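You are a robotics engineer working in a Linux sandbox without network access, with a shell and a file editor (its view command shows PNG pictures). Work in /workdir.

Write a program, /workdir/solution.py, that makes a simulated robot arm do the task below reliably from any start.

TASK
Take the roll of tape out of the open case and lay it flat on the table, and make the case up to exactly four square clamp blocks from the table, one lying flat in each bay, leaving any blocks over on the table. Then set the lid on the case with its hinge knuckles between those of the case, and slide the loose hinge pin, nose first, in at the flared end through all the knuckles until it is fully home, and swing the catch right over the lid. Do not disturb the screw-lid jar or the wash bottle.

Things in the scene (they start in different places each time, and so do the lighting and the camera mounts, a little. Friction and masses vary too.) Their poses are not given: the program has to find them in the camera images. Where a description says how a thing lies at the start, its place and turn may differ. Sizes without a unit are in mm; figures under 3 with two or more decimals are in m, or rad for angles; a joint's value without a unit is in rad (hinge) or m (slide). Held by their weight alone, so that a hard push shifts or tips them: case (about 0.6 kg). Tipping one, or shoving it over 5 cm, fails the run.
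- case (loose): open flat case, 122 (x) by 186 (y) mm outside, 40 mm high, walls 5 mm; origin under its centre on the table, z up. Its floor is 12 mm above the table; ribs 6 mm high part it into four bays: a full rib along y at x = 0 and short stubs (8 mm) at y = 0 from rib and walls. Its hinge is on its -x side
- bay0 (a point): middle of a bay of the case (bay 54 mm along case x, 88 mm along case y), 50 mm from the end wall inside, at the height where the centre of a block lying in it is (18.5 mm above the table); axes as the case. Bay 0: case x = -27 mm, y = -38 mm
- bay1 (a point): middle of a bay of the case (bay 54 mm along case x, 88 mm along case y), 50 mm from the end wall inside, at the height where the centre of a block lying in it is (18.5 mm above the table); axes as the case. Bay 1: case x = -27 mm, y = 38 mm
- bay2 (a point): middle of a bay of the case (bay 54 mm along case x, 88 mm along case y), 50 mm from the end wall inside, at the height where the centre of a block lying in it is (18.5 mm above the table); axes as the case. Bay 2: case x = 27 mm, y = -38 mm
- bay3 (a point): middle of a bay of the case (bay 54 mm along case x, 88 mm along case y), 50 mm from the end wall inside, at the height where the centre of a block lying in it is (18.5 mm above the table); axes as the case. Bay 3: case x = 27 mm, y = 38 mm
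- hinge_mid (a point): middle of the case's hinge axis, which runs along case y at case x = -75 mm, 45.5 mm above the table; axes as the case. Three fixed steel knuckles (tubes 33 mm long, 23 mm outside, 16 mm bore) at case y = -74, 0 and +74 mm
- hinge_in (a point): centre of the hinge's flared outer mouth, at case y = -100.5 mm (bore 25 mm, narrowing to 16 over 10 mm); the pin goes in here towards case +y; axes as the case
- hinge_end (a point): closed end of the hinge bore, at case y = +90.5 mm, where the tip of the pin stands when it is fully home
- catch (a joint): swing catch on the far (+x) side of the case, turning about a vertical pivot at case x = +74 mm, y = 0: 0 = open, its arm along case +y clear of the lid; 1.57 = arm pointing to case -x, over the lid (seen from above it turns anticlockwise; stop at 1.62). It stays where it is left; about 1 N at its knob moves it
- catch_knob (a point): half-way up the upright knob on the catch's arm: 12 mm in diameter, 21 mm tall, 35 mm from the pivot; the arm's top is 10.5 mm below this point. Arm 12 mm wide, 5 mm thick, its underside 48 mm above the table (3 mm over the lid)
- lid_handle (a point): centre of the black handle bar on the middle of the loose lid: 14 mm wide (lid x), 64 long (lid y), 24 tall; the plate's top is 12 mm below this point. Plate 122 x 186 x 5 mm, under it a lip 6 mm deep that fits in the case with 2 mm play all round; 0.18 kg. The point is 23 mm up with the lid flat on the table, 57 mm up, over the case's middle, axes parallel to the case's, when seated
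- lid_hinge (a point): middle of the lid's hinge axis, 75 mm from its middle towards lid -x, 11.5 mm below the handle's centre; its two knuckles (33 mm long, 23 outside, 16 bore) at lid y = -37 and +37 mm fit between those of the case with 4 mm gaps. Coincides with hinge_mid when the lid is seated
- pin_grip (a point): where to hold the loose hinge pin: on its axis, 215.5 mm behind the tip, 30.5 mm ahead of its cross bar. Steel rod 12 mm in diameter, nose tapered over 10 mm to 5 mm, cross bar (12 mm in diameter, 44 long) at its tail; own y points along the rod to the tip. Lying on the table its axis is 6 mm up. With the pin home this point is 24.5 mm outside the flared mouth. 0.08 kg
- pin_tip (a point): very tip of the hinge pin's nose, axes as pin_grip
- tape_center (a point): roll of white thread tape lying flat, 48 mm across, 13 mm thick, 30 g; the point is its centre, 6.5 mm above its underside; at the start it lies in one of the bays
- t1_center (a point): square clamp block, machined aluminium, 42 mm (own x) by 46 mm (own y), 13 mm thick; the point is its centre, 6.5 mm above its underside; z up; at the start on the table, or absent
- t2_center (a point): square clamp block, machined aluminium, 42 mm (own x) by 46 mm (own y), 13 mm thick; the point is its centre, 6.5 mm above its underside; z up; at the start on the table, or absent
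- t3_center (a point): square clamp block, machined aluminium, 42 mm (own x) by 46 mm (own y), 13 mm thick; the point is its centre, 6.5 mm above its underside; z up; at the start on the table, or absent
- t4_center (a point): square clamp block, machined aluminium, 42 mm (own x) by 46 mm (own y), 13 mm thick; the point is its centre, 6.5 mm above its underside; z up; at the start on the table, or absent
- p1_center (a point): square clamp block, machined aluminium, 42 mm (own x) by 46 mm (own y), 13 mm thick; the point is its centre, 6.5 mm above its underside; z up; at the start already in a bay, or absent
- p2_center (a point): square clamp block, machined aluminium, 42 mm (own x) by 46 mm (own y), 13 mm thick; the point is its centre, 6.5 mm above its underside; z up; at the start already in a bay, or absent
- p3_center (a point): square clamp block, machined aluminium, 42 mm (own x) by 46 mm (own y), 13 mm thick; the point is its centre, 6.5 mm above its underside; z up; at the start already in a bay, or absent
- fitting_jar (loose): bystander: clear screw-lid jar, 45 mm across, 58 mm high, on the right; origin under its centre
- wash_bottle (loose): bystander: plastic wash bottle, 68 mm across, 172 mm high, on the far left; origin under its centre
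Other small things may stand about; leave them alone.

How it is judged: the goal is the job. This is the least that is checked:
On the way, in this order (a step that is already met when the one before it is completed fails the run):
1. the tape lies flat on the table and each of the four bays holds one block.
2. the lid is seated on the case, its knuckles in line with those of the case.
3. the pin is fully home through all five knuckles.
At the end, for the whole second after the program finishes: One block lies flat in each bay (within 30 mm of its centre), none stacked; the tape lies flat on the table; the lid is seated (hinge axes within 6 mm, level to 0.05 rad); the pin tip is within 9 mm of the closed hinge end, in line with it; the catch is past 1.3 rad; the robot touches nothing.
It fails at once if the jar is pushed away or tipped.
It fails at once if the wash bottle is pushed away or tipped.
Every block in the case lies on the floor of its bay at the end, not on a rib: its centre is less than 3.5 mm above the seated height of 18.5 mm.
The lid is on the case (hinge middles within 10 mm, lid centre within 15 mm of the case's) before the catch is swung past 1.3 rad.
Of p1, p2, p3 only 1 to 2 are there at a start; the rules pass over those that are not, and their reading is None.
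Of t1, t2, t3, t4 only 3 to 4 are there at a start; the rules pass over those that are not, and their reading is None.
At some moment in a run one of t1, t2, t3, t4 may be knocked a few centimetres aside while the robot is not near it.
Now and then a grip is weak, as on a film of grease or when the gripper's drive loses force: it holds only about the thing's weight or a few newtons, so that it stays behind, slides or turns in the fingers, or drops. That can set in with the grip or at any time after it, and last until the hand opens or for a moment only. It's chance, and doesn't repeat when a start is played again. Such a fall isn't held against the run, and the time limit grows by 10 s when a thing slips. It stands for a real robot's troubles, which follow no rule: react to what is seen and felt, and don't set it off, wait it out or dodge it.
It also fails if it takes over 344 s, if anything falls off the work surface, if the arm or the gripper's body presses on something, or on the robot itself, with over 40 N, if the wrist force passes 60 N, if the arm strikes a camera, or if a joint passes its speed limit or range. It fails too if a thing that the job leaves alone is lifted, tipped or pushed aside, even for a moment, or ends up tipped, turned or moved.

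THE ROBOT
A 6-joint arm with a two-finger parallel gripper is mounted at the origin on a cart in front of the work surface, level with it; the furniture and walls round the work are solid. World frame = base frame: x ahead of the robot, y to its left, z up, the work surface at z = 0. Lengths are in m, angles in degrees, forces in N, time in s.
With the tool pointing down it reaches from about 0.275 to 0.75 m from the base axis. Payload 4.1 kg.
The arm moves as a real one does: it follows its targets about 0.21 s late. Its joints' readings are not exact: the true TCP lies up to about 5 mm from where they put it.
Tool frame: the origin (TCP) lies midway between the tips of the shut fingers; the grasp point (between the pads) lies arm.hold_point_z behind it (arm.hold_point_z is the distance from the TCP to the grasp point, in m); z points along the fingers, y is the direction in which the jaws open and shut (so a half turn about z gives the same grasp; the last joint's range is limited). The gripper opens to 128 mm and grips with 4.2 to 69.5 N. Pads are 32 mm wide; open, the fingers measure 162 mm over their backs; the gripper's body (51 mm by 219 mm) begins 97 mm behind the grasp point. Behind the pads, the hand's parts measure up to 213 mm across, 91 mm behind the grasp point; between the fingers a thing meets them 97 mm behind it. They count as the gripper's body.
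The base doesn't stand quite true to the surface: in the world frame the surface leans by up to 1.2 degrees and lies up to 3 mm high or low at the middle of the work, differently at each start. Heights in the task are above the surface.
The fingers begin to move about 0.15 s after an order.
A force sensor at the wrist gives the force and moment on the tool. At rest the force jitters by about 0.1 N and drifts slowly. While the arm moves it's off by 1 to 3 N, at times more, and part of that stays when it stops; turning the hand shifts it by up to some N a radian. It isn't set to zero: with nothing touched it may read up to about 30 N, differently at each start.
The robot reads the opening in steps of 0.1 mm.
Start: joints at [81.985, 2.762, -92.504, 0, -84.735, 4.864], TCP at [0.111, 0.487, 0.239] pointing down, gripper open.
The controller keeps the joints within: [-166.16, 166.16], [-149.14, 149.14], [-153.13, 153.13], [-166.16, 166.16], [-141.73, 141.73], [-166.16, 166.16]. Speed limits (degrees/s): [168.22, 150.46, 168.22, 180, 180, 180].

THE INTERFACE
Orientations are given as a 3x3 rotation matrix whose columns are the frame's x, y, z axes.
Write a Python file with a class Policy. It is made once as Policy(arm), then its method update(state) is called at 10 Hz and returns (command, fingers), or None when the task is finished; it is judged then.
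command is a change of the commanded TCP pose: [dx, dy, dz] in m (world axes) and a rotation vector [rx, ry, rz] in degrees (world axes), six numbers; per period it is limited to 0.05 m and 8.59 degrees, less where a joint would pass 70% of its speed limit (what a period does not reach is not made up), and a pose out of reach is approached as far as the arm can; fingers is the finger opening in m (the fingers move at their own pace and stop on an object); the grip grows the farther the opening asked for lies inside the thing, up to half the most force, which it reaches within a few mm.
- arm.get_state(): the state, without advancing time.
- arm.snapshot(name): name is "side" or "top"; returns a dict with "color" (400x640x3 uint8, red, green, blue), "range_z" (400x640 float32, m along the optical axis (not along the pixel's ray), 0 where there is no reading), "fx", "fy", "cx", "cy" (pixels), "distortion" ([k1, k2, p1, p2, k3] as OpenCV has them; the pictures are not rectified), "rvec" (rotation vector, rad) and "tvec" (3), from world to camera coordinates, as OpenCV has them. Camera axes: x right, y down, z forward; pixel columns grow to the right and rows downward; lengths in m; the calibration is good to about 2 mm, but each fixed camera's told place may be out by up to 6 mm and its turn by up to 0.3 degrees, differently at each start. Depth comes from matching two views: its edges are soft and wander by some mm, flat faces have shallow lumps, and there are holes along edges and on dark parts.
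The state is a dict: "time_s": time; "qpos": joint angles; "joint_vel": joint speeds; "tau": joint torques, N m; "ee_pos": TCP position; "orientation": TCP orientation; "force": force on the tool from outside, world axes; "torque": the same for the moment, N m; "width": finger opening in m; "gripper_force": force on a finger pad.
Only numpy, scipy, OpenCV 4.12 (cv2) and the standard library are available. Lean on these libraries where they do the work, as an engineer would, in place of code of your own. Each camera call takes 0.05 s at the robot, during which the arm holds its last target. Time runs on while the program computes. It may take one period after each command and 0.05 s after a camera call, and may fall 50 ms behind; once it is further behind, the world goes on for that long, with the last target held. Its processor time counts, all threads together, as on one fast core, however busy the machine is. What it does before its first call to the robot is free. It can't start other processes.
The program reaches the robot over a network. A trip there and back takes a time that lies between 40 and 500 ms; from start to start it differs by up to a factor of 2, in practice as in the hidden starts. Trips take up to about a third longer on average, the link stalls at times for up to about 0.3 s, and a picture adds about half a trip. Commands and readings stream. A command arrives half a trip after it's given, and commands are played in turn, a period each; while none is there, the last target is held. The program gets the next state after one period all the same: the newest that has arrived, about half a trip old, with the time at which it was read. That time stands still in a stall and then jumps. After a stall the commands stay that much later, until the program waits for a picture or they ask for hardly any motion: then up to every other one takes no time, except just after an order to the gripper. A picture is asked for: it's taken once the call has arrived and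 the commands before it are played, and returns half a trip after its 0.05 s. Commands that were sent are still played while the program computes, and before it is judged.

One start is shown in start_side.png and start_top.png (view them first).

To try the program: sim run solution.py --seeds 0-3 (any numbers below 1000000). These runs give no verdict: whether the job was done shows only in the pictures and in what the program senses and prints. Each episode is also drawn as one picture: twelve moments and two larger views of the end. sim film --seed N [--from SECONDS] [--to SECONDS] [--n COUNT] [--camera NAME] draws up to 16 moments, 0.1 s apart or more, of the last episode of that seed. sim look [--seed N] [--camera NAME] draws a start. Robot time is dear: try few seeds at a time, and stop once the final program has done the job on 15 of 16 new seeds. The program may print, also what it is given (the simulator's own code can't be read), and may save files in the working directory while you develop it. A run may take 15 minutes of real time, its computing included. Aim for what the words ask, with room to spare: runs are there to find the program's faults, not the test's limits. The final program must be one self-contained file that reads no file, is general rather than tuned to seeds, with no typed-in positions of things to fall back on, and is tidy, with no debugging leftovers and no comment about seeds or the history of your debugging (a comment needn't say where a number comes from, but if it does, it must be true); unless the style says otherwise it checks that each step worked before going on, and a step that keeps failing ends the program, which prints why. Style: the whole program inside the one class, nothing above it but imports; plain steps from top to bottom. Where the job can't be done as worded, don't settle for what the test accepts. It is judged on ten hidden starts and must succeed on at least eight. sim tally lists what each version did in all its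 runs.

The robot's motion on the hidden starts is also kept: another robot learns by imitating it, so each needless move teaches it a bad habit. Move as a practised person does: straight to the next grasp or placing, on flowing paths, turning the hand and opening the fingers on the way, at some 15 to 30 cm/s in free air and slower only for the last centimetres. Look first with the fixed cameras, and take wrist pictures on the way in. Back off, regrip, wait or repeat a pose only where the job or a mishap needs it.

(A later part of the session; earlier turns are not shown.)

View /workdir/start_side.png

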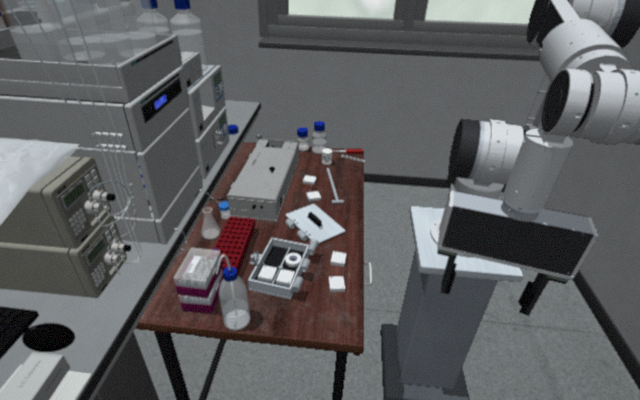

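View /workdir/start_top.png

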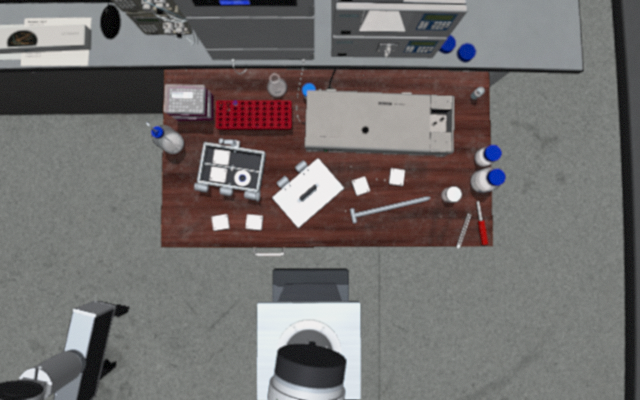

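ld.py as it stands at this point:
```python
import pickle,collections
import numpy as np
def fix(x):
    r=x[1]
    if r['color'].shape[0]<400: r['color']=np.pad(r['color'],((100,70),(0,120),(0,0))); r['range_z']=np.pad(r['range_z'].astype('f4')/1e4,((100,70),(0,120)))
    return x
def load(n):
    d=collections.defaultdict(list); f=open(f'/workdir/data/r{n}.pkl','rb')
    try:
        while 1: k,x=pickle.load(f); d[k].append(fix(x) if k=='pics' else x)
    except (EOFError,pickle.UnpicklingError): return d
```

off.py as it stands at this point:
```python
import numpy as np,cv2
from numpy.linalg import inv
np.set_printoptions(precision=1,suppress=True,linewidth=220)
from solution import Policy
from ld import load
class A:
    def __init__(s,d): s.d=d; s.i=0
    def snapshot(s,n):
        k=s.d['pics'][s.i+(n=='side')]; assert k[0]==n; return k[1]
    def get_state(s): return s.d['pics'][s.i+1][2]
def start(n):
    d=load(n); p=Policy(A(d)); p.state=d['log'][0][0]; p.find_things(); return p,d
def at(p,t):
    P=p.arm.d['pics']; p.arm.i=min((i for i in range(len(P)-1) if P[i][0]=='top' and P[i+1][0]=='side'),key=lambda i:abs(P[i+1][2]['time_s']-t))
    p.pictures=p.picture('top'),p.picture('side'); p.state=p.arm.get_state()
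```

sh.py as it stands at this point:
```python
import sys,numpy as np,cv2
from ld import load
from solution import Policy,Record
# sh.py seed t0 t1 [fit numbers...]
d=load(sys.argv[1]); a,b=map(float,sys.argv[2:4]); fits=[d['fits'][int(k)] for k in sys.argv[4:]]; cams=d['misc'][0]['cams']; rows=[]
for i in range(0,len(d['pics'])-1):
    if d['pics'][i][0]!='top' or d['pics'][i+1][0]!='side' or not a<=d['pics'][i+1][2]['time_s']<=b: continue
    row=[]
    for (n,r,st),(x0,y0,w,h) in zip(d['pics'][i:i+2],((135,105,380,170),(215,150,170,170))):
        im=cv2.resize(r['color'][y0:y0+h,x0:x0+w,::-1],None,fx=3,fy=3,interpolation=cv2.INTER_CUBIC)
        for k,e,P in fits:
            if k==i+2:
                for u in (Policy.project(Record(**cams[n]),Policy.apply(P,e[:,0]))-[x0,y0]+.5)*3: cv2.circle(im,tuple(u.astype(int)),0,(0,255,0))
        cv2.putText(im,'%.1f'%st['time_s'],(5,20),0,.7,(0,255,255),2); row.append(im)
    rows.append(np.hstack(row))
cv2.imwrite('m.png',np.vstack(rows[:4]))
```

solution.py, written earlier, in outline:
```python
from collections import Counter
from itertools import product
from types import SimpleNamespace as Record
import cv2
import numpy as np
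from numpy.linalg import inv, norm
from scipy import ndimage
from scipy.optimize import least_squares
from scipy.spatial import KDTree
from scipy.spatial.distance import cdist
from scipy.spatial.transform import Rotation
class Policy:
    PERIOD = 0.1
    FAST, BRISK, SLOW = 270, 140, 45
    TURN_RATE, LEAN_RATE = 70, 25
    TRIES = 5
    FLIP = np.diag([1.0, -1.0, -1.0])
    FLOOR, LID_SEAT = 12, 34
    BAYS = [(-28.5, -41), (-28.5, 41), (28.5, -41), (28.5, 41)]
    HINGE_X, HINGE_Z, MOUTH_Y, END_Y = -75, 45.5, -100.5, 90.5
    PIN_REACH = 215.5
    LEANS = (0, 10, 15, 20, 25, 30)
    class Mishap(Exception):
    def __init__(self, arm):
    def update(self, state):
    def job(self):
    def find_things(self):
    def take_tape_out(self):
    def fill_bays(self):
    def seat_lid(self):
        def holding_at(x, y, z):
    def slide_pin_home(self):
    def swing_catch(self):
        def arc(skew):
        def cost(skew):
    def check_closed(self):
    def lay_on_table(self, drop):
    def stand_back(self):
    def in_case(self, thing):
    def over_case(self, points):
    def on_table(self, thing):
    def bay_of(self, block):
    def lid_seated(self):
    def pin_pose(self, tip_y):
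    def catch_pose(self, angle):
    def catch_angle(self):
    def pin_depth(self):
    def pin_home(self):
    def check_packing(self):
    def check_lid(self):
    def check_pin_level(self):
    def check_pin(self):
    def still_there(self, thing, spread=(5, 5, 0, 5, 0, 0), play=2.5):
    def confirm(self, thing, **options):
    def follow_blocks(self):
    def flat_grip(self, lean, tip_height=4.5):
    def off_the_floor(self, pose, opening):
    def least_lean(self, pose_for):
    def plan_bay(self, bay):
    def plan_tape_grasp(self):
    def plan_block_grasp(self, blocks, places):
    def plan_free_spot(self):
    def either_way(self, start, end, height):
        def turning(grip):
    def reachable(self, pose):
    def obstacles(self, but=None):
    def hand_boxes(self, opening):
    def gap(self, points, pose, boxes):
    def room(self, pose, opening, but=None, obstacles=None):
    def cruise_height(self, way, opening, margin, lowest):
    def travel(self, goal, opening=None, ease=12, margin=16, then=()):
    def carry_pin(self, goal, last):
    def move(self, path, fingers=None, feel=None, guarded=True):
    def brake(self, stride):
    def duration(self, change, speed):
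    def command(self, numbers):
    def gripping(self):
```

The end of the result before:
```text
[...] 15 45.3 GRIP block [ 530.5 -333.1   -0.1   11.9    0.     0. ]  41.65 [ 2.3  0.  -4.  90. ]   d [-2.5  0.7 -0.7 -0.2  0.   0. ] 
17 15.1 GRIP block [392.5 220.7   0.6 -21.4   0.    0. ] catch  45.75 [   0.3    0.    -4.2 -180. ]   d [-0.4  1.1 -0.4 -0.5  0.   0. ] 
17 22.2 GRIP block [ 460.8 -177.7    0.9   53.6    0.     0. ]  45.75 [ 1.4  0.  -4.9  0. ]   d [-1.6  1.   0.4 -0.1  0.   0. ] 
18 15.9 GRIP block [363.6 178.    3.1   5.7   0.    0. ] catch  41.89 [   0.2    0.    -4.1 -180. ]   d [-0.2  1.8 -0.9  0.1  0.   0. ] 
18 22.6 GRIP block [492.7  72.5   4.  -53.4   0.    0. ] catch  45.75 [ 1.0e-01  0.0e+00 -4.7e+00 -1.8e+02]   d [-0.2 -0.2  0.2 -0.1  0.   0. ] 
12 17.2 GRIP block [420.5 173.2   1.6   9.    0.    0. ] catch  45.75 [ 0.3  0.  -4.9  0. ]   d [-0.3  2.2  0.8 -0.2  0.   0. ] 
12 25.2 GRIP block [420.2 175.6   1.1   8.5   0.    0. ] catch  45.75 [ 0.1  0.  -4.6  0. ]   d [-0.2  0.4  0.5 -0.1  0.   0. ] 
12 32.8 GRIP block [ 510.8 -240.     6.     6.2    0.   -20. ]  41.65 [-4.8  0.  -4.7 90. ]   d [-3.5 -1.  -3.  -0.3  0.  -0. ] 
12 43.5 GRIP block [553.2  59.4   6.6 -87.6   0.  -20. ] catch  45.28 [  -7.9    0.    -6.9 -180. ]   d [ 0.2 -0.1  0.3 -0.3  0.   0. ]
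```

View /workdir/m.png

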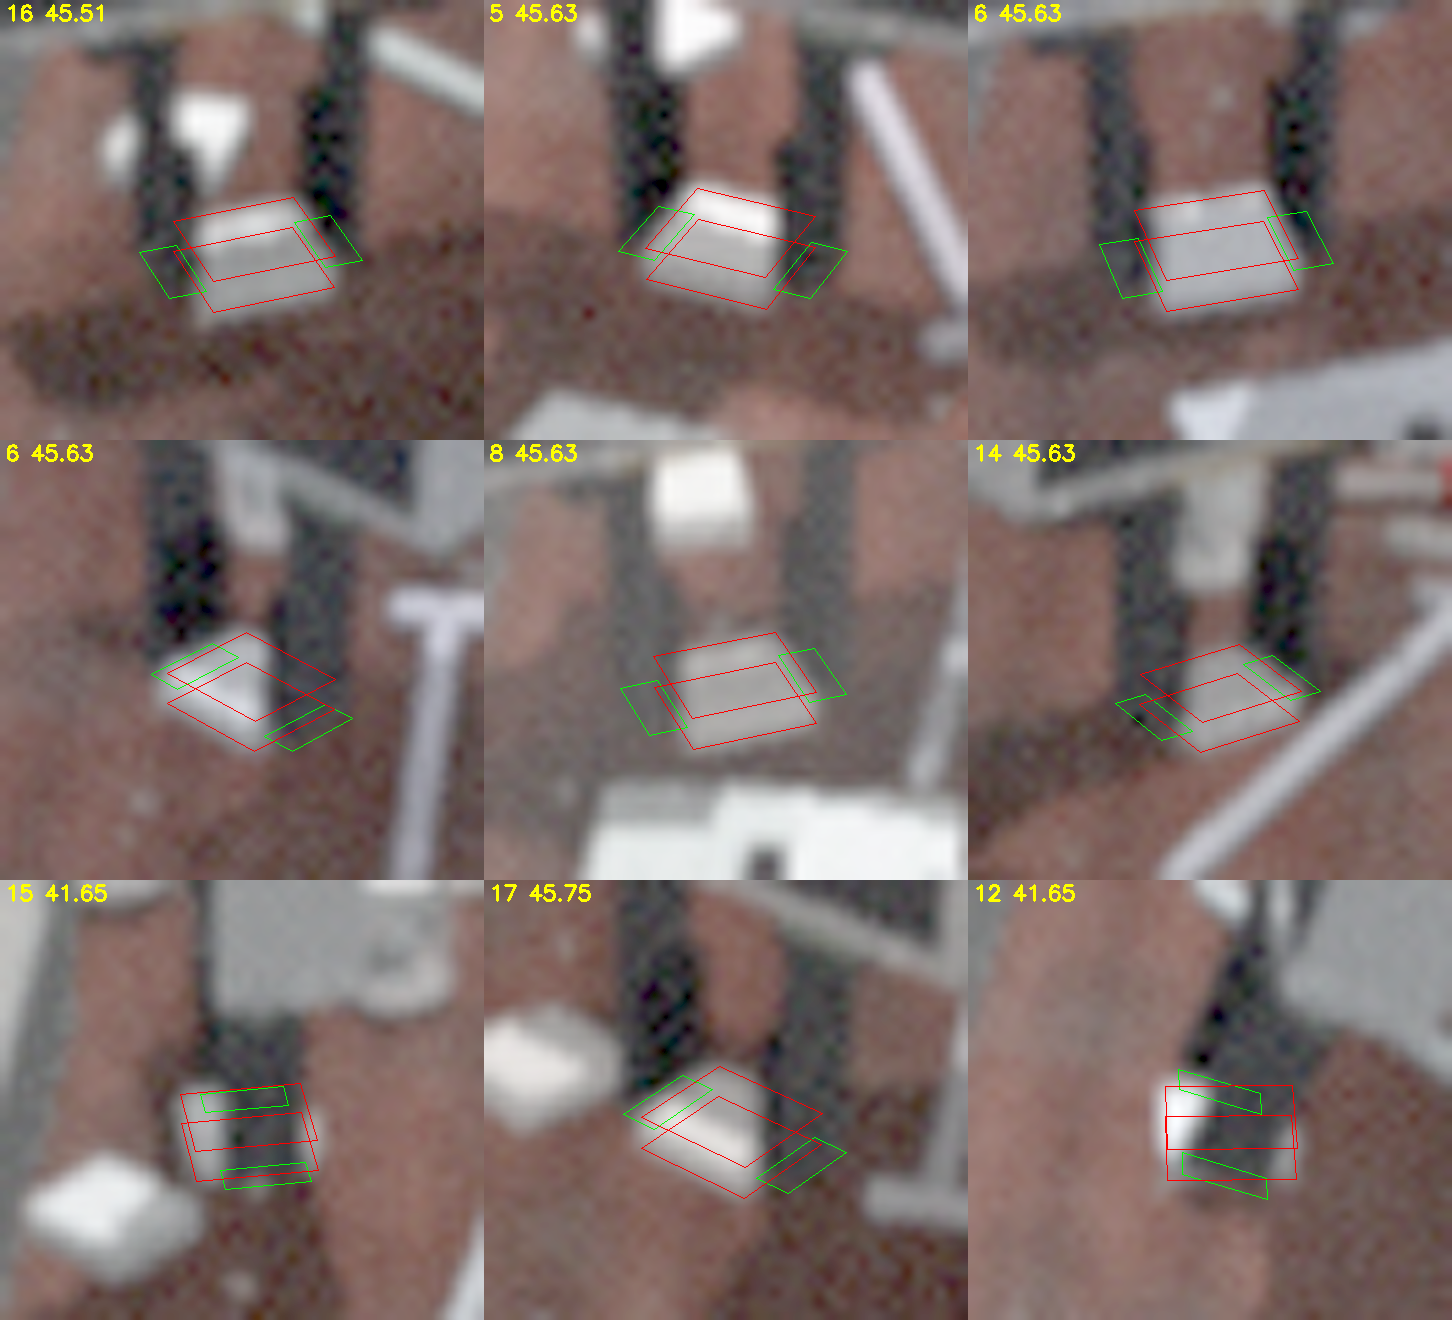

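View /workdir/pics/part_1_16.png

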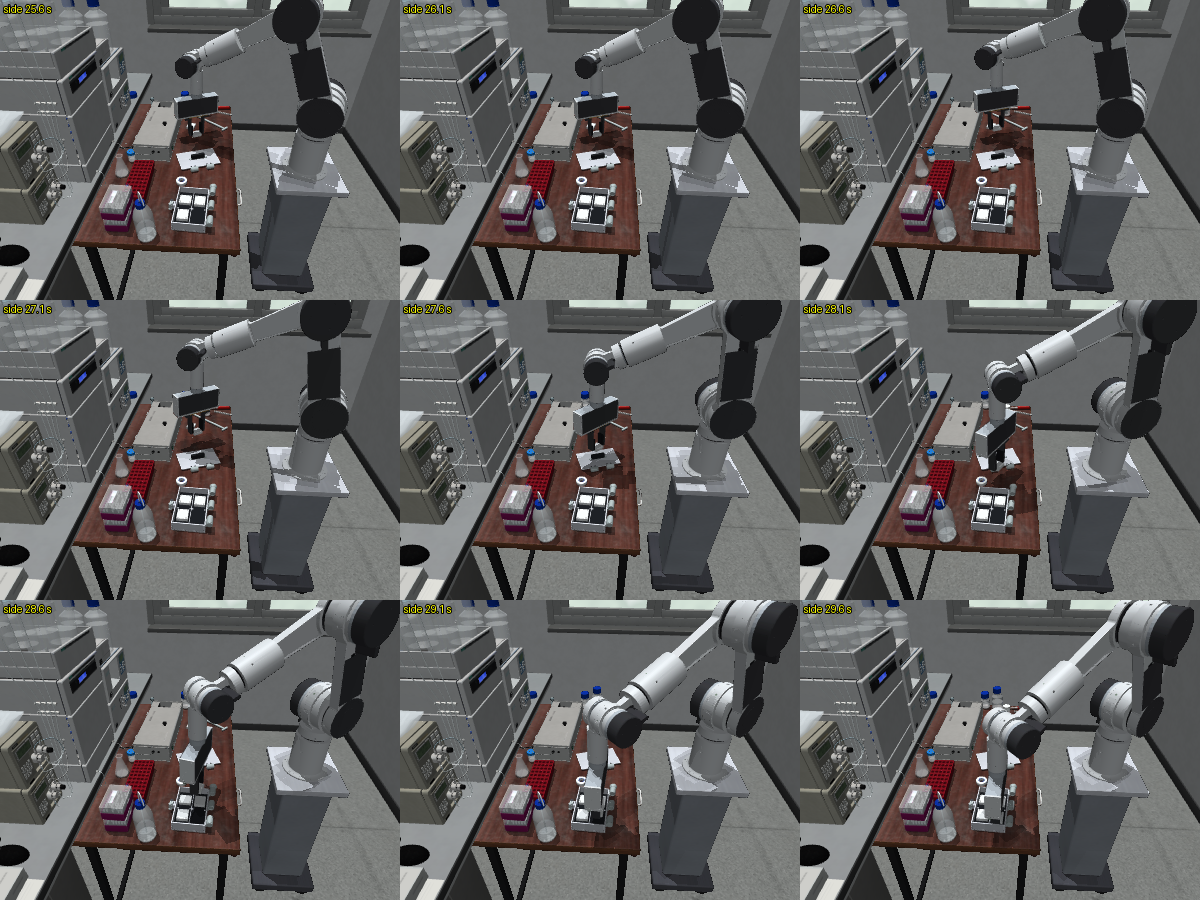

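```bash
cd /workdir && cat > pl.py <<'P'
from ld import load
import sys,re,numpy as np
from solution import Policy
np.set_printoptions(precision=1,suppress=True,linewidth=200)
arr=lambda l,k=0:np.array(re.findall(r'\[(.*?)\]',l)[k].split(),float)
for n in sys.argv[1:]:
    d=load(n); T=d['txt']; c=d['misc'][0]['cams']
    D=np.linalg.inv(c['top']['table'])@c['side']['table']
    print(n,'side-top plane tilt mm/500',D[2,:2]*500,'cam',c['top']['pose'][:3,3],c['side']['pose'][:3,3])
    for i,l in enumerate(T):
        if 'GRIP block' in l and 'in_hand' in T[i+2]:
            j=next((j for j in range(i,len(T)) if 'RELEASE' in T[j] or 'MISHAP' in T[j]),None)
            if j is None or 'MISHAP' in T[j]: continue
            t=float(T[j].split()[0]); h=arr(T[j+1],1)
            f0=[x[4] for x in d['log'] if x[0]['time_s']<t-.5][-1]
            F=[e[1]['force']-f0 for e in d['ev'] if e[0] in('get',) and t<e[1]['time_s']<t+1.2]
            res=[arr(x,1) for x in T[j:] if 'still_there block' in x and np.linalg.norm(arr(x,1)[:2]-h[:2])<15]
            print('   y',arr(l)[1],'yaw',arr(l)[3],'w',T[i+2].split()[2],'ih',arr(T[i+2])[[0,2]],'Fz',np.array(F)[:,2],'hand',h[:3],'placed',res[0][:2] if res else '', 'true ih x',round(res[0][0]-h[0],1) if res else '')
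P
python3 pl.py 5 6 7 8 14 15 16 17 18; python3 - <<'P'
from ld import load
import numpy as np
np.set_printoptions(precision=2,suppress=True)
d=load(16); L=[x[0] for x in d['log'] if 29.3<x[0]['time_s']<31]
for s in L: print(s['time_s'],s['force']-L[1]['force'],s['torque']-L[1]['torque'])
P
```

```text
5 side-top plane tilt mm/500 [ 0.6 -0.5] cam [ 394.1  -16.1 1403. ] [ 433.2 1050.9  829.1]
   y 149.5 yaw 6.4 w 41.77 ih [ 0.1 -3.9] Fz [-0.5  0. ] hand [-28.1 -40.9  16.4] placed  true ih x 
   y 273.8 yaw 25.1 w 41.77 ih [ 0.2 -4. ] Fz [0.2 0. ] hand [-28.3  40.5  16.1] placed  true ih x 
   y -195.4 yaw 67.5 w 45.63 ih [ 1.4 -4.2] Fz [0.4 0.1] hand [ 27.1 -41.1  16.8] placed  true ih x 
6 side-top plane tilt mm/500 [ 1.3 -1.2] cam [ 405.9  -37.7 1397.2] [ 399.9 1039.2  846.1]
   y -131.0 yaw -68.5 w 45.63 ih [-0.2 -4.7] Fz [-0.3 -0.1] hand [ 28.8 -41.1  17.5] placed  true ih x 
   y -302.5 yaw 49.7 w 45.63 ih [ 0.3 -4.2] Fz [-0.3 -0.5] hand [28.2 40.8 17.7] placed  true ih x 
7 side-top plane tilt mm/500 [-2.9 -2.7] cam [ 427.3   -3.5 1373.3] [ 401.3 1031.9  815.8]
   y 261.8 yaw -13.3 w 45.75 ih [ 0.1 -4.3] Fz [-0.1 -0.2] hand [-28.4  41.1  17.1] placed  true ih x 
   y 155.9 yaw 1.5 w 45.75 ih [-0.3 -3.6] Fz [-0.2 -0.5] hand [ 29.6 -41.3  15.6] placed  true ih x 
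8 side-top plane tilt mm/500 [ 0.1 -4.2] cam [ 391.7   -9.3 1394.1] [ 428.4 1065.3  840.8]
   y 349.4 yaw 7.6 w 41.77 ih [ 0.5 -4. ] Fz [-0.4 -0.2] hand [-25.3  41.3  17.4] placed  true ih x 
   y 134.0 yaw 17.2 w 41.77 ih [ 3.3 -2.9] Fz [-0.4  0.3] hand [ 23.9 -41.5  11.5] placed  true ih x 
   y -187.0 yaw -65.9 w 45.63 ih [-1.8 -4.9] Fz [ 0.1 -0.5 -0.5] hand [27.8 40.3 16.2] placed  true ih x 
14 side-top plane tilt mm/500 [ 2.  -1.6] cam [ 392.1  -21.2 1370.5] [ 424.  1076.6  831.5]
   y 269.3 yaw -39.8 w 45.75 ih [-0.1 -4.9] Fz [0.7 0.5] hand [29.1 41.4 15.6] placed [29.3 41.8] true ih x 0.2
   y -349.7 yaw -50.8 w 45.63 ih [-1.5 -6. ] Fz [0.4 0.5] hand [ 30.2 -41.7  17.7] placed [ 29.1 -40.9] true ih x -1.1
15 side-top plane tilt mm/500 [ 0.6 -3.1] cam [ 395.2  -28.8 1367.5] [ 430.  1037.6  843.7]
   y 145.8 yaw -8.4 w 41.77 ih [ 0.  -4.6] Fz [-0.1 -0.1] hand [-28.6 -41.   17.3] placed [-28.9 -39.7] true ih x -0.3
   y -333.1 yaw 11.9 w 41.65 ih [ 2.3 -4. ] Fz [-0.3 -0.7 -0.8] hand [-30.6  40.8  16.6] placed [-30.   42.7] true ih x 0.6
16 side-top plane tilt mm/500 [ 0.9 -0.8] cam [ 393.3  -26.5 1404.4] [ 431.2 1040.   838.7]
   y 193.1 yaw 0.4 w 45.75 ih [-0.1 -4.1] Fz [-0.1  0.1] hand [-28.5 -40.8  16.8] placed [-28.4 -40.5] true ih x 0.1
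   y 137.4 yaw 28.0 w 41.77 ih [ 0.3 -4.3] Fz [-0.1 -0.2] hand [ 28.5 -41.3  17.6] placed [ 28.2 -40.7] true ih x -0.3
17 side-top plane tilt mm/500 [ 1.5 -4. ] cam [ 414.5   -6.5 1372.8] [ 409.3 1041.   843.7]
   y 220.7 yaw -21.4 w 45.75 ih [ 0.3 -4.2] Fz [ 0.4 -0.1] hand [-29.1 -41.2  16.8] placed [-28.2 -40.5] true ih x 0.9
   y -177.7 yaw 53.6 w 45.75 ih [ 1.4 -4.9] Fz [-0.   0.1] hand [27.2 41.  17.5] placed [28.4 41.7] true ih x 1.2
18 side-top plane tilt mm/500 [ 0.4 -2.6] cam [ 388.8  -23.3 1402.3] [ 407.9 1055.4  858. ]
   y 178.0 yaw 5.7 w 41.89 ih [ 0.2 -4.1] Fz [ 0.1 -0.   0.1] hand [ 28.  -41.2  16.3] placed [ 24.6 -41.1] true ih x -3.4
   y 72.5 yaw -53.4 w 45.75 ih [ 0.1 -4.7] Fz [-0.   0.1] hand [-28.2  41.   17.4] placed [-27.4  42.6] true ih x 0.8
29.3833 [0.13 0.05 0.09] [-0.01 -0.02  0.01]
29.475 [0. 0. 0.] [0. 0. 0.]
29.575 [-3.62 -3.21 37.33] [-0.94  0.9  -0.13]
29.675 [-3.83 -3.6  26.22] [-1.22  1.01  0.  ]
29.7833 [-4.66 -5.1  32.57] [-1.57  1.22  0.01]
29.8833 [-5.02 -5.3  33.02] [-1.64  1.33  0.01]
29.9833 [ 0.39 -2.55 10.18] [-0.81  0.11  0.01]
30.0833 [ 1.98 -0.36  5.97] [-0.21 -0.32  0.03]
30.1833 [ 2.1  -0.18  6.4 ] [-0.16 -0.36  0.03]
30.2833 [-3.05 -2.16 29.36] [-0.83  0.87  0.01]
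30.375 [-5.46 -5.72 39.07] [-1.55  1.48 -0.06]
30.4833 [-5.51 -8.15 44.7 ] [-2.08  1.31 -0.1 ]
30.5833 [-3.29 -8.74 46.9 ] [-2.12  0.95 -0.1 ]
```

```bash
cd /workdir && cat > t11.py <<'P'
from off import *
import sys,re
arr=lambda l,k=0:np.array(re.findall(r'\[(.*?)\]',l)[k].split(),float)
def full(p,side,spread):
    things=[p.case,p.lid,*filter(p.on_table,p.blocks)]
    parts=[]
    for t in things+[p.pin]*PIN:
        rel=p.in_case(t); e=t.model.edges@rel[:3,:3].T; e[:,0]+=rel[:3,3]; parts.append(e)
    f=p.fit([side],np.vstack(parts),p.case.pose,spread,reach=2)
    side.camera.pose=p.case.pose@inv(f.pose)@side.camera.pose
    return p.numbers(inv(p.case.pose)@f.pose,0),f
PIN=1
for n in sys.argv[1:]:
    p,d=start(n); T=d['txt']; side=p.pictures[1]
    def resid(): return ' '.join('%s%d:%.1f'%(t.model.name[0],t.pose[1,3],(p.fit([side],t.model.edges,t.pose,(1,0,10,0,0,0),2).pose-t.pose)[2,3]) for t in sorted([p.case,p.lid,p.pin,*p.blocks],key=lambda t:-t.pose[1,3]))
    print(n,resid()); old=side.camera.pose
    c,f=full(p,side,(10,10,5,.3,.4,.2)); new=side.camera.pose
    print('  ',np.round(c,2).tolist(),resid())
    for i,l in enumerate(T[:-2]):
        if ('GRIP block' in l or 'GRIP pin' in l) and 'in_hand' in T[i+2]:
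            P=d['fits'][int(re.search(r'#(\d+)',T[i+1])[1])][2]; at(p,float(T[i+1].split()[0])); z=[]
            for side.camera.pose in (old,new): z.append(p.fit(p.pictures,p.hand_edges,P,(3,3,3,.2,0,0),2.5).pose[2,3])
            print('      ',l.split()[2],'y',round(P[1,3]),'w',T[i+2].split()[2],np.array(z))
P
OMP_NUM_THREADS=1 python3 t11.py 5 6 8 14 15 16 17 18
```

```text
5 b352:0.7 c316:0.3 b271:0.4 b147:0.5 l7:-0.5 p-174:1.4 b-196:-0.9 b-339:-1.2
   [-0.06, 0.19, 0.3, -0.1, 0.03, 0.29] b352:0.7 c316:0.2 b271:-0.2 b147:-0.2 l7:-0.5 p-174:1.5 b-196:0.2 b-339:-1.2
       block y 148 w 41.77 [3.6 3. ]
       block y 273 w 41.77 [4.  3.6]
       block y -198 w 45.63 [4.5 4.7]
       pin y -175 w 11.35 [1.7 1.4]
6 b285:1.4 b272:0.1 c248:0.1 l17:-0.2 b-194:-1.7 b-306:-0.8 p-341:3.4
   [-0.13, 0.01, 0.07, 0.11, 0.13, 0.04] b285:1.1 b272:-0.0 c248:-0.2 l17:-0.1 b-194:-0.1 b-306:-0.1 p-341:4.6
       block y -135 w 45.63 [5.  5.6]
       block y -306 w 45.63 [4.4 5.4]
       pin y -342 w 11.23 [1.8 2.9]
8 b346:2.0 c205:0.3 b164:1.1 b131:1.0 l-29:-0.5 b-189:-1.3 p-347:3.1 b-396:-1.9
   [-0.16, 0.73, 0.67, 0.07, 0.21, 0.22] b346:-0.3 c205:0.1 b164:1.0 b131:0.4 l-29:0.0 b-189:-0.1 p-347:4.2 b-396:-0.3
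       block y 347 w 41.77 [3.5 1.7]
       block y 132 w 41.77 [1.8 1.8]
       block y -192 w 45.63 [5.3 5.7]
       pin y -348 w 11.23 [1.8 2.4]
14 b317:0.9 c223:-0.0 b222:1.4 b183:1.1 l27:-0.3 b-373:-0.6 p-404:2.7
   [-0.17, 0.54, 0.37, 0.21, 0.03, 0.07] b317:0.0 c223:0.1 b222:0.9 b183:1.1 l27:-0.5 b-373:0.1 p-404:2.7
       block y 223 w 45.75 [4.7 4.3]
       block y 317 w 41.77 [2.3 1.6]
       block y 274 w 45.75 [5.7 5.3]
       block y -346 w 45.63 [6.5 6.2]
       pin y -403 w 11.35 [2.2 1.8]
       pin y -256 w 11.35 [1.8 1.6]
       pin y -113 w 11.35 [1.9 1.7]
15 b361:2.3 b323:0.9 c291:0.0 b253:1.1 b145:-0.2 l-7:-0.1 b-234:0.7 b-331:-0.8 p-381:4.3
   [-0.67, 1.56, 1.8, 0.12, 0.09, 0.08] b361:0.6 b323:1.0 c291:-0.0 b253:1.1 b145:-0.4 l-7:-0.1 b-234:0.4 b-331:0.0 p-381:4.4
       block y 147 w 41.77 [4.8 3.8]
       block y 148 w 41.77 [5.1 4.2]
       block y 362 w 41.77 [4.1 3. ]
       block y -331 w 41.65 [4.3 4.4]
       pin y -381 w 11.35 [2.  1.6]
       pin y -21 w 11.35 [1.6 0.9]
16 b331:2.2 c296:1.3 b187:0.5 b131:0.3 l-26:-1.3 b-243:-2.2 b-321:-2.8 p-325:-0.5
   [0.48, -4.75, -4.45, -0.06, 0.11, 0.15] b331:1.1 c296:0.1 b187:0.4 b131:0.7 l-26:-0.7 b-243:-0.3 b-321:-0.0 p-325:2.1
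       block y 188 w 45.75 [4.  4.3]
       block y 134 w 41.77 [4.4 5.4]
       block y -247 w 45.51 [3.7 6.9]
17 b282:1.2 c245:-0.1 b222:1.8 b209:1.3 l37:-0.1 p-166:1.1 b-175:0.3 b-210:-0.1
   [-0.71, 2.57, 2.41, 0.14, 0.13, 0.27] b282:1.2 c245:0.1 b222:0.7 b209:1.6 l37:-0.4 p-166:0.5 b-175:-0.2 b-210:0.6
       block y 224 w 45.75 [4.2 2.6]
       block y -176 w 45.75 [5.5 5.1]
       pin y -80 w 10.76 [2.8 6.1]
18 b318:1.2 c283:0.7 b250:1.7 b217:1.4 b75:0.9 l-109:-1.2 p-384:1.2 b-406:-1.2
   [-0.12, -0.34, 0.06, 0.03, 0.11, 0.1] b318:0.7 c283:0.0 b250:1.3 b217:0.7 b75:0.9 l-109:-0.7 p-384:2.3 b-406:-0.1
       block y 182 w 41.89 [3.8 3. ]
       block y 76 w 45.75 [5.  4.8]
       pin y -385 w 11.35 [1.7 2.8]
       pin y -281 w 11.35 [1.3 2.6]
       pin y 48 w 11.35 [17.9 17.9]
```

```bash
cd /workdir && sed -i 's/^PIN=1/PIN=0/' t11.py && OMP_NUM_THREADS=1 python3 t11.py 0 1 2 3 5 6 7 8 14 15 16 17 18 | grep -v "^[0-9]" ; for n in 17 18; do grep -v "sight_hand\|still_there\|follow_case\|FOUND block\|FOUND tape" data/r$n.txt | tail -24; echo; done; python3 sh.py 17 60 72
```

View /workdir/m.png

```text
   [0.35, -1.93, -1.46, 0.08, 0.11, 0.17] b390:-0.0 b189:0.2 b179:1.2 b167:1.1 c134:-0.3 l-55:-0.6 b-212:0.9 p-407:5.6
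       block y 190 w 41.77 [4.2 3. ]
       block y -212 w 45.75 [4.4 4.9]
       pin y -407 w 11.23 [2.5 4.5]
   [-0.22, -3.58, -3.45, -0.04, 0.09, 0.26] b313:0.5 b266:1.1 c236:-0.2 b194:0.4 l25:-0.2 p-184:1.2 b-217:-0.0 b-412:0.0
       block y 196 w 45.75 [2.2 3. ]
       block y -218 w 45.75 [2.7 4.6]
       block y -414 w 41.65 [3. 5.]
       pin y -185 w 11.23 [1.9 3.6]
   [-0.63, 1.53, 1.82, 0.07, 0.2, -0.05] b390:1.0 b324:2.1 c282:-0.4 b269:1.7 b241:1.8 l71:0.1 b-303:-1.3 b-382:-6.1 p-399:4.3
       block y 270 w 45.75 [3.1 2.6]
       block y 386 w 45.4 [12.4 11.7]
       pin y -401 w 11.35 [0.9 1.8]
   [0.17, -2.8, -2.38, 0.06, 0.08, 0.33] b282:0.1 c206:-0.2 b169:0.8 b149:0.3 l-21:-0.1 b-205:0.5 b-312:0.3 p-353:3.6
       block y 283 w 45.75 [5.  3.7]
       block y 150 w 45.75 [2.8 3. ]
       block y -207 w 45.51 [3.6 7.8]
       pin y -354 w 10.88 [1.8 2.6]
   [0.01, -0.28, -0.2, 0.01, 0.08, 0.08] b352:0.5 c316:0.0 b271:0.2 b147:0.6 l7:-0.0 p-174:2.0 b-196:-0.2 b-339:-0.1
       block y 148 w 41.77 [3.6 3.3]
       block y 273 w 41.77 [4.  3.7]
       block y -198 w 45.63 [4.5 5.3]
       pin y -175 w 11.35 [1.7 2.3]
   [-0.15, 0.14, 0.21, 0.09, 0.15, 0.04] b285:1.1 b272:-0.0 c248:-0.2 l17:-0.1 b-194:-0.1 b-306:0.1 p-341:4.7
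       block y -135 w 45.63 [5.  5.6]
       block y -306 w 45.63 [4.4 5.5]
       pin y -342 w 11.23 [1.8 2.9]
   [0.21, -0.94, -0.86, 0.03, 0.15, 0.16] b282:0.9 b260:0.4 c245:0.1 b212:0.7 b155:0.4 l-13:-0.4 b-196:0.2 b-311:0.2 p-342:4.4
       block y 261 w 45.75 [4.2 3.2]
       block y 155 w 45.75 [2.9 2.1]
       pin y -343 w 11.23 [2.  3.7]
   [-0.12, 1.43, 1.41, 0.04, 0.26, 0.16] b346:-0.2 c205:-0.0 b164:0.9 b131:0.3 l-29:0.1 b-189:-0.1 p-347:4.5 b-396:-0.0
       block y 347 w 41.77 [3.5 1.5]
       block y 132 w 41.77 [1.8 1.3]
       block y -192 w 45.63 [5.3 5.7]
       pin y -348 w 11.23 [1.8 2.6]
   [-0.2, 0.95, 0.81, 0.1, 0.12, 0.11] b317:0.1 c223:-0.1 b222:1.0 b183:1.0 l27:-0.6 b-373:0.2 p-404:3.1
       block y 223 w 45.75 [4.7 4.1]
       block y 317 w 41.77 [2.3 1.7]
       block y 274 w 45.75 [5.7 5. ]
       block y -346 w 45.63 [6.5 6.6]
       pin y -403 w 11.35 [2.2 2.3]
       pin y -256 w 11.35 [1.8 1.9]
       pin y -113 w 11.35 [1.9 1.8]
   [-0.79, 2.05, 2.39, 0.07, 0.13, 0.09] b361:0.6 b323:0.9 c291:-0.1 b253:1.1 b145:-0.1 l-7:-0.1 b-234:0.8 b-331:-0.1 p-381:4.6
       block y 147 w 41.77 [4.8 3.6]
       block y 148 w 41.77 [5.1 4. ]
       block y 362 w 41.77 [4.1 2.9]
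       block y -331 w 41.65 [4.3 4.1]
       pin y -381 w 11.35 [2.  1.7]
       pin y -21 w 11.35 [1.6 0.8]
   [0.33, -3.16, -2.67, -0.05, 0.23, -0.01] b331:0.9 c296:-0.1 b187:0.6 b131:0.8 l-26:-0.5 b-243:0.1 b-321:0.2 p-325:2.8
       block y 188 w 45.75 [4.  3.7]
       block y 134 w 41.77 [4.4 4.5]
       block y -247 w 45.51 [3.7 6.9]
   [-0.73, 2.74, 2.65, 0.09, 0.14, 0.27] b282:1.2 c245:0.0 b222:0.8 b209:1.5 l37:-0.1 p-166:0.6 b-175:0.1 b-210:0.4
       block y 224 w 45.75 [4.2 2.6]
       block y -176 w 45.75 [5.5 5. ]
       pin y -80 w 10.76 [2.8 5.4]
   [-0.39, 0.54, 1.02, 0.04, 0.2, 0.11] b318:0.6 c283:-0.1 b250:1.2 b217:0.5 b75:1.0 l-109:-0.6 p-384:2.8 b-406:0.5
       block y 182 w 41.89 [3.8 2.6]
       block y 76 w 45.75 [5.  4.6]
       pin y -385 w 11.35 [1.7 3.2]
       pin y -281 w 11.35 [1.3 2.8]
       pin y 48 w 11.35 [17.9 17.6]
31.1  w 13.81 F 34.75 in_hand [ -0.5   0.  -17.  -90.    0.    0. ] [-0.6  0.4  6.3]
34.1 INJECT drop 3.16
35.4  #34 sight_held  d [ -4.   -3.1 -16.2  -0.7  -5.6   0. ] incase [ -0.2 -10.1  45.3  -0.7  -5.6  -0. ] sup 0.79 shown 1.45 err 0.57 
36.4 MISHAP the lid slipped out of the fingers
38.1 FOUND case [542.3 245.9   0.   -2.7   0.    0. ] [0. 0. 0. 0. 0. 0.]
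38.1 FOUND lid [542.4 242.   39.2  -3.2  -1.2   0.6] [ 0.3 -3.9 39.2 -0.5 -1.2  0.6]
38.1 FOUND pin [ 382.4 -167.     6.   172.     0.     0. ] [-140.2 -419.9    6.   174.7    0.     0. ]
41.1 GRIP lid [546.4 240.8  52.1  86.8   0.6   1.2] catch 6.0
41.9  w 13.81 F 34.74 in_hand [ -0.    0.  -17.1 -90.    0.    0. ] [0.2 0.2 3.1]
46.8  #39 sight_held  d [ 0.4 -0.7 -1.5 -0.2 -0.9  0. ] incase [ 4.4 -7.6 59.8 -0.2 -0.8 -0. ] sup 0.95 shown 1.47 err 0.2 
48.8 RELEASE [544.7 244.1  49.1  87.2  -0.   -0.9] w 13.92 F 14.48 short 0
49.7  force [0. 0. 0.]
55.0 GRIP pin [ 387.1 -169.6   -2.6   82.     0.     0. ] catch 5.0
57.1  w 11.35 F 34.75 in_hand [ 0.1  0.   4.3 90.   0.   0. ] [-0.1 -0.8 -0. ]
58.6 INJECT drop 1.53
59.7 MISHAP the pin slipped out of the fingers
61.6 KNOB 3.53
61.6 FOUND case [541.2 245.3   0.   -3.    0.    0. ] [0. 0. 0. 0. 0. 0.]
61.6 FOUND lid [541.4 244.9  34.2  -3.   -0.3   0.1] [ 0.2 -0.4 34.2 -0.  -0.3  0.1]
61.6 FOUND pin [511.9 -79.   14.3 100.9  15.9   0. ] [ -12.3 -325.3   14.3  103.9   15.9    0. ]
66.5 GRIP pin [513.7 -81.2   2.2  10.9   0.   15.9] catch 3.53
67.3  w 10.76 F 34.69 in_hand [ 0.6  0.   9.  90.   0.   0. ] [0.6 0.6 5.7]
70.7  #54 sight_held  d [ 0.4 -0.1  0.   0.6  0.   0. ] incase [ -74.7 -330.5   45.2    0.6    0.     0. ] sup 0.96 shown 1.05 err 0.24 
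70.7 MISHAP the pin has sagged in the fingers

39.2  w 13.81 F 34.76 in_hand [ -0.1   0.  -16.7  90.    0.    0. ] [0.5 0.9 7.2]
42.9  #37 sight_held  d [ 0.3  0.9 -0.8 -0.3  0.   0. ] incase [ 0.1 -6.1 60.3 -0.3  0.   0. ] sup 0.78 shown 1.39 err 0.23 
44.7 RELEASE [516.  280.7  50.3 -98.3   0.   -0. ] w 13.92 F 14.5 short 0
45.4  force [0. 0. 0.]
51.6 GRIP pin [ 402.  -387.8    3.1 -140.9    0.     0. ] catch 1.0
52.4  w 11.35 F 34.75 in_hand [-0.2  0.   4.4 90.   0.   0. ] [-0.7 -0.3  5.7]
53.2 INJECT drop 0.91
54.2 MISHAP the pin slipped out of the fingers
55.9 KNOB -0.06
55.9 FOUND case [519.9 283.9   0.   -8.6   0.    0. ] [ 0. -0.  0.  0.  0.  0.]
55.9 FOUND lid [519.5 284.6  34.5  -8.5   0.2   0.4] [-0.5  0.7 34.5  0.1  0.2  0.4]
55.9 FOUND pin [ 389.1 -280.1    6.   -44.4    0.     0. ] [ -45.1 -577.2    6.   -35.8    0.     0. ]
60.7 GRIP pin [ 387.1 -282.9    3.1 -134.4    0.     0. ] catch -0.06
61.4  w 11.35 F 34.75 in_hand [-0.1  0.   4.5 90.   0.   0. ] [-0.3  0.3  6.5]
64.2  #52 sight_held  d [ 0.1 -0.1  0.  -0.1  0.   0. ] incase [ -75.  -331.2   44.9   -0.1    0.    -0. ] sup 0.95 shown 0.93 err 0.2 
66.6 INJECT indrop 63.45
67.8 MISHAP the pin slipped out of the fingers
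69.4 KNOB 2.1
69.4 FOUND case [519.9 283.9   0.   -8.6   0.    0. ] [ 0. -0.  0.  0.  0.  0.]
69.4 FOUND lid [519.6 284.2  35.1  -8.3   0.2   0.6] [-0.3  0.3 35.1  0.3  0.2  0.6]
69.4 FOUND pin [407.9  45.7  27.5  -8.6   5.8  -0. ] [ -75.1 -252.3   27.5   -0.1    5.8    0. ]
74.2 GRIP pin [404.9  42.9  17.4 -98.6  -0.    5.8] catch 2.1
74.9  w 11.35 F 34.74 in_hand [ 0.3  0.  10.  90.  -0.  -0. ] [0.  0.7 0.5]
79.3 MISHAP the pin jams
```

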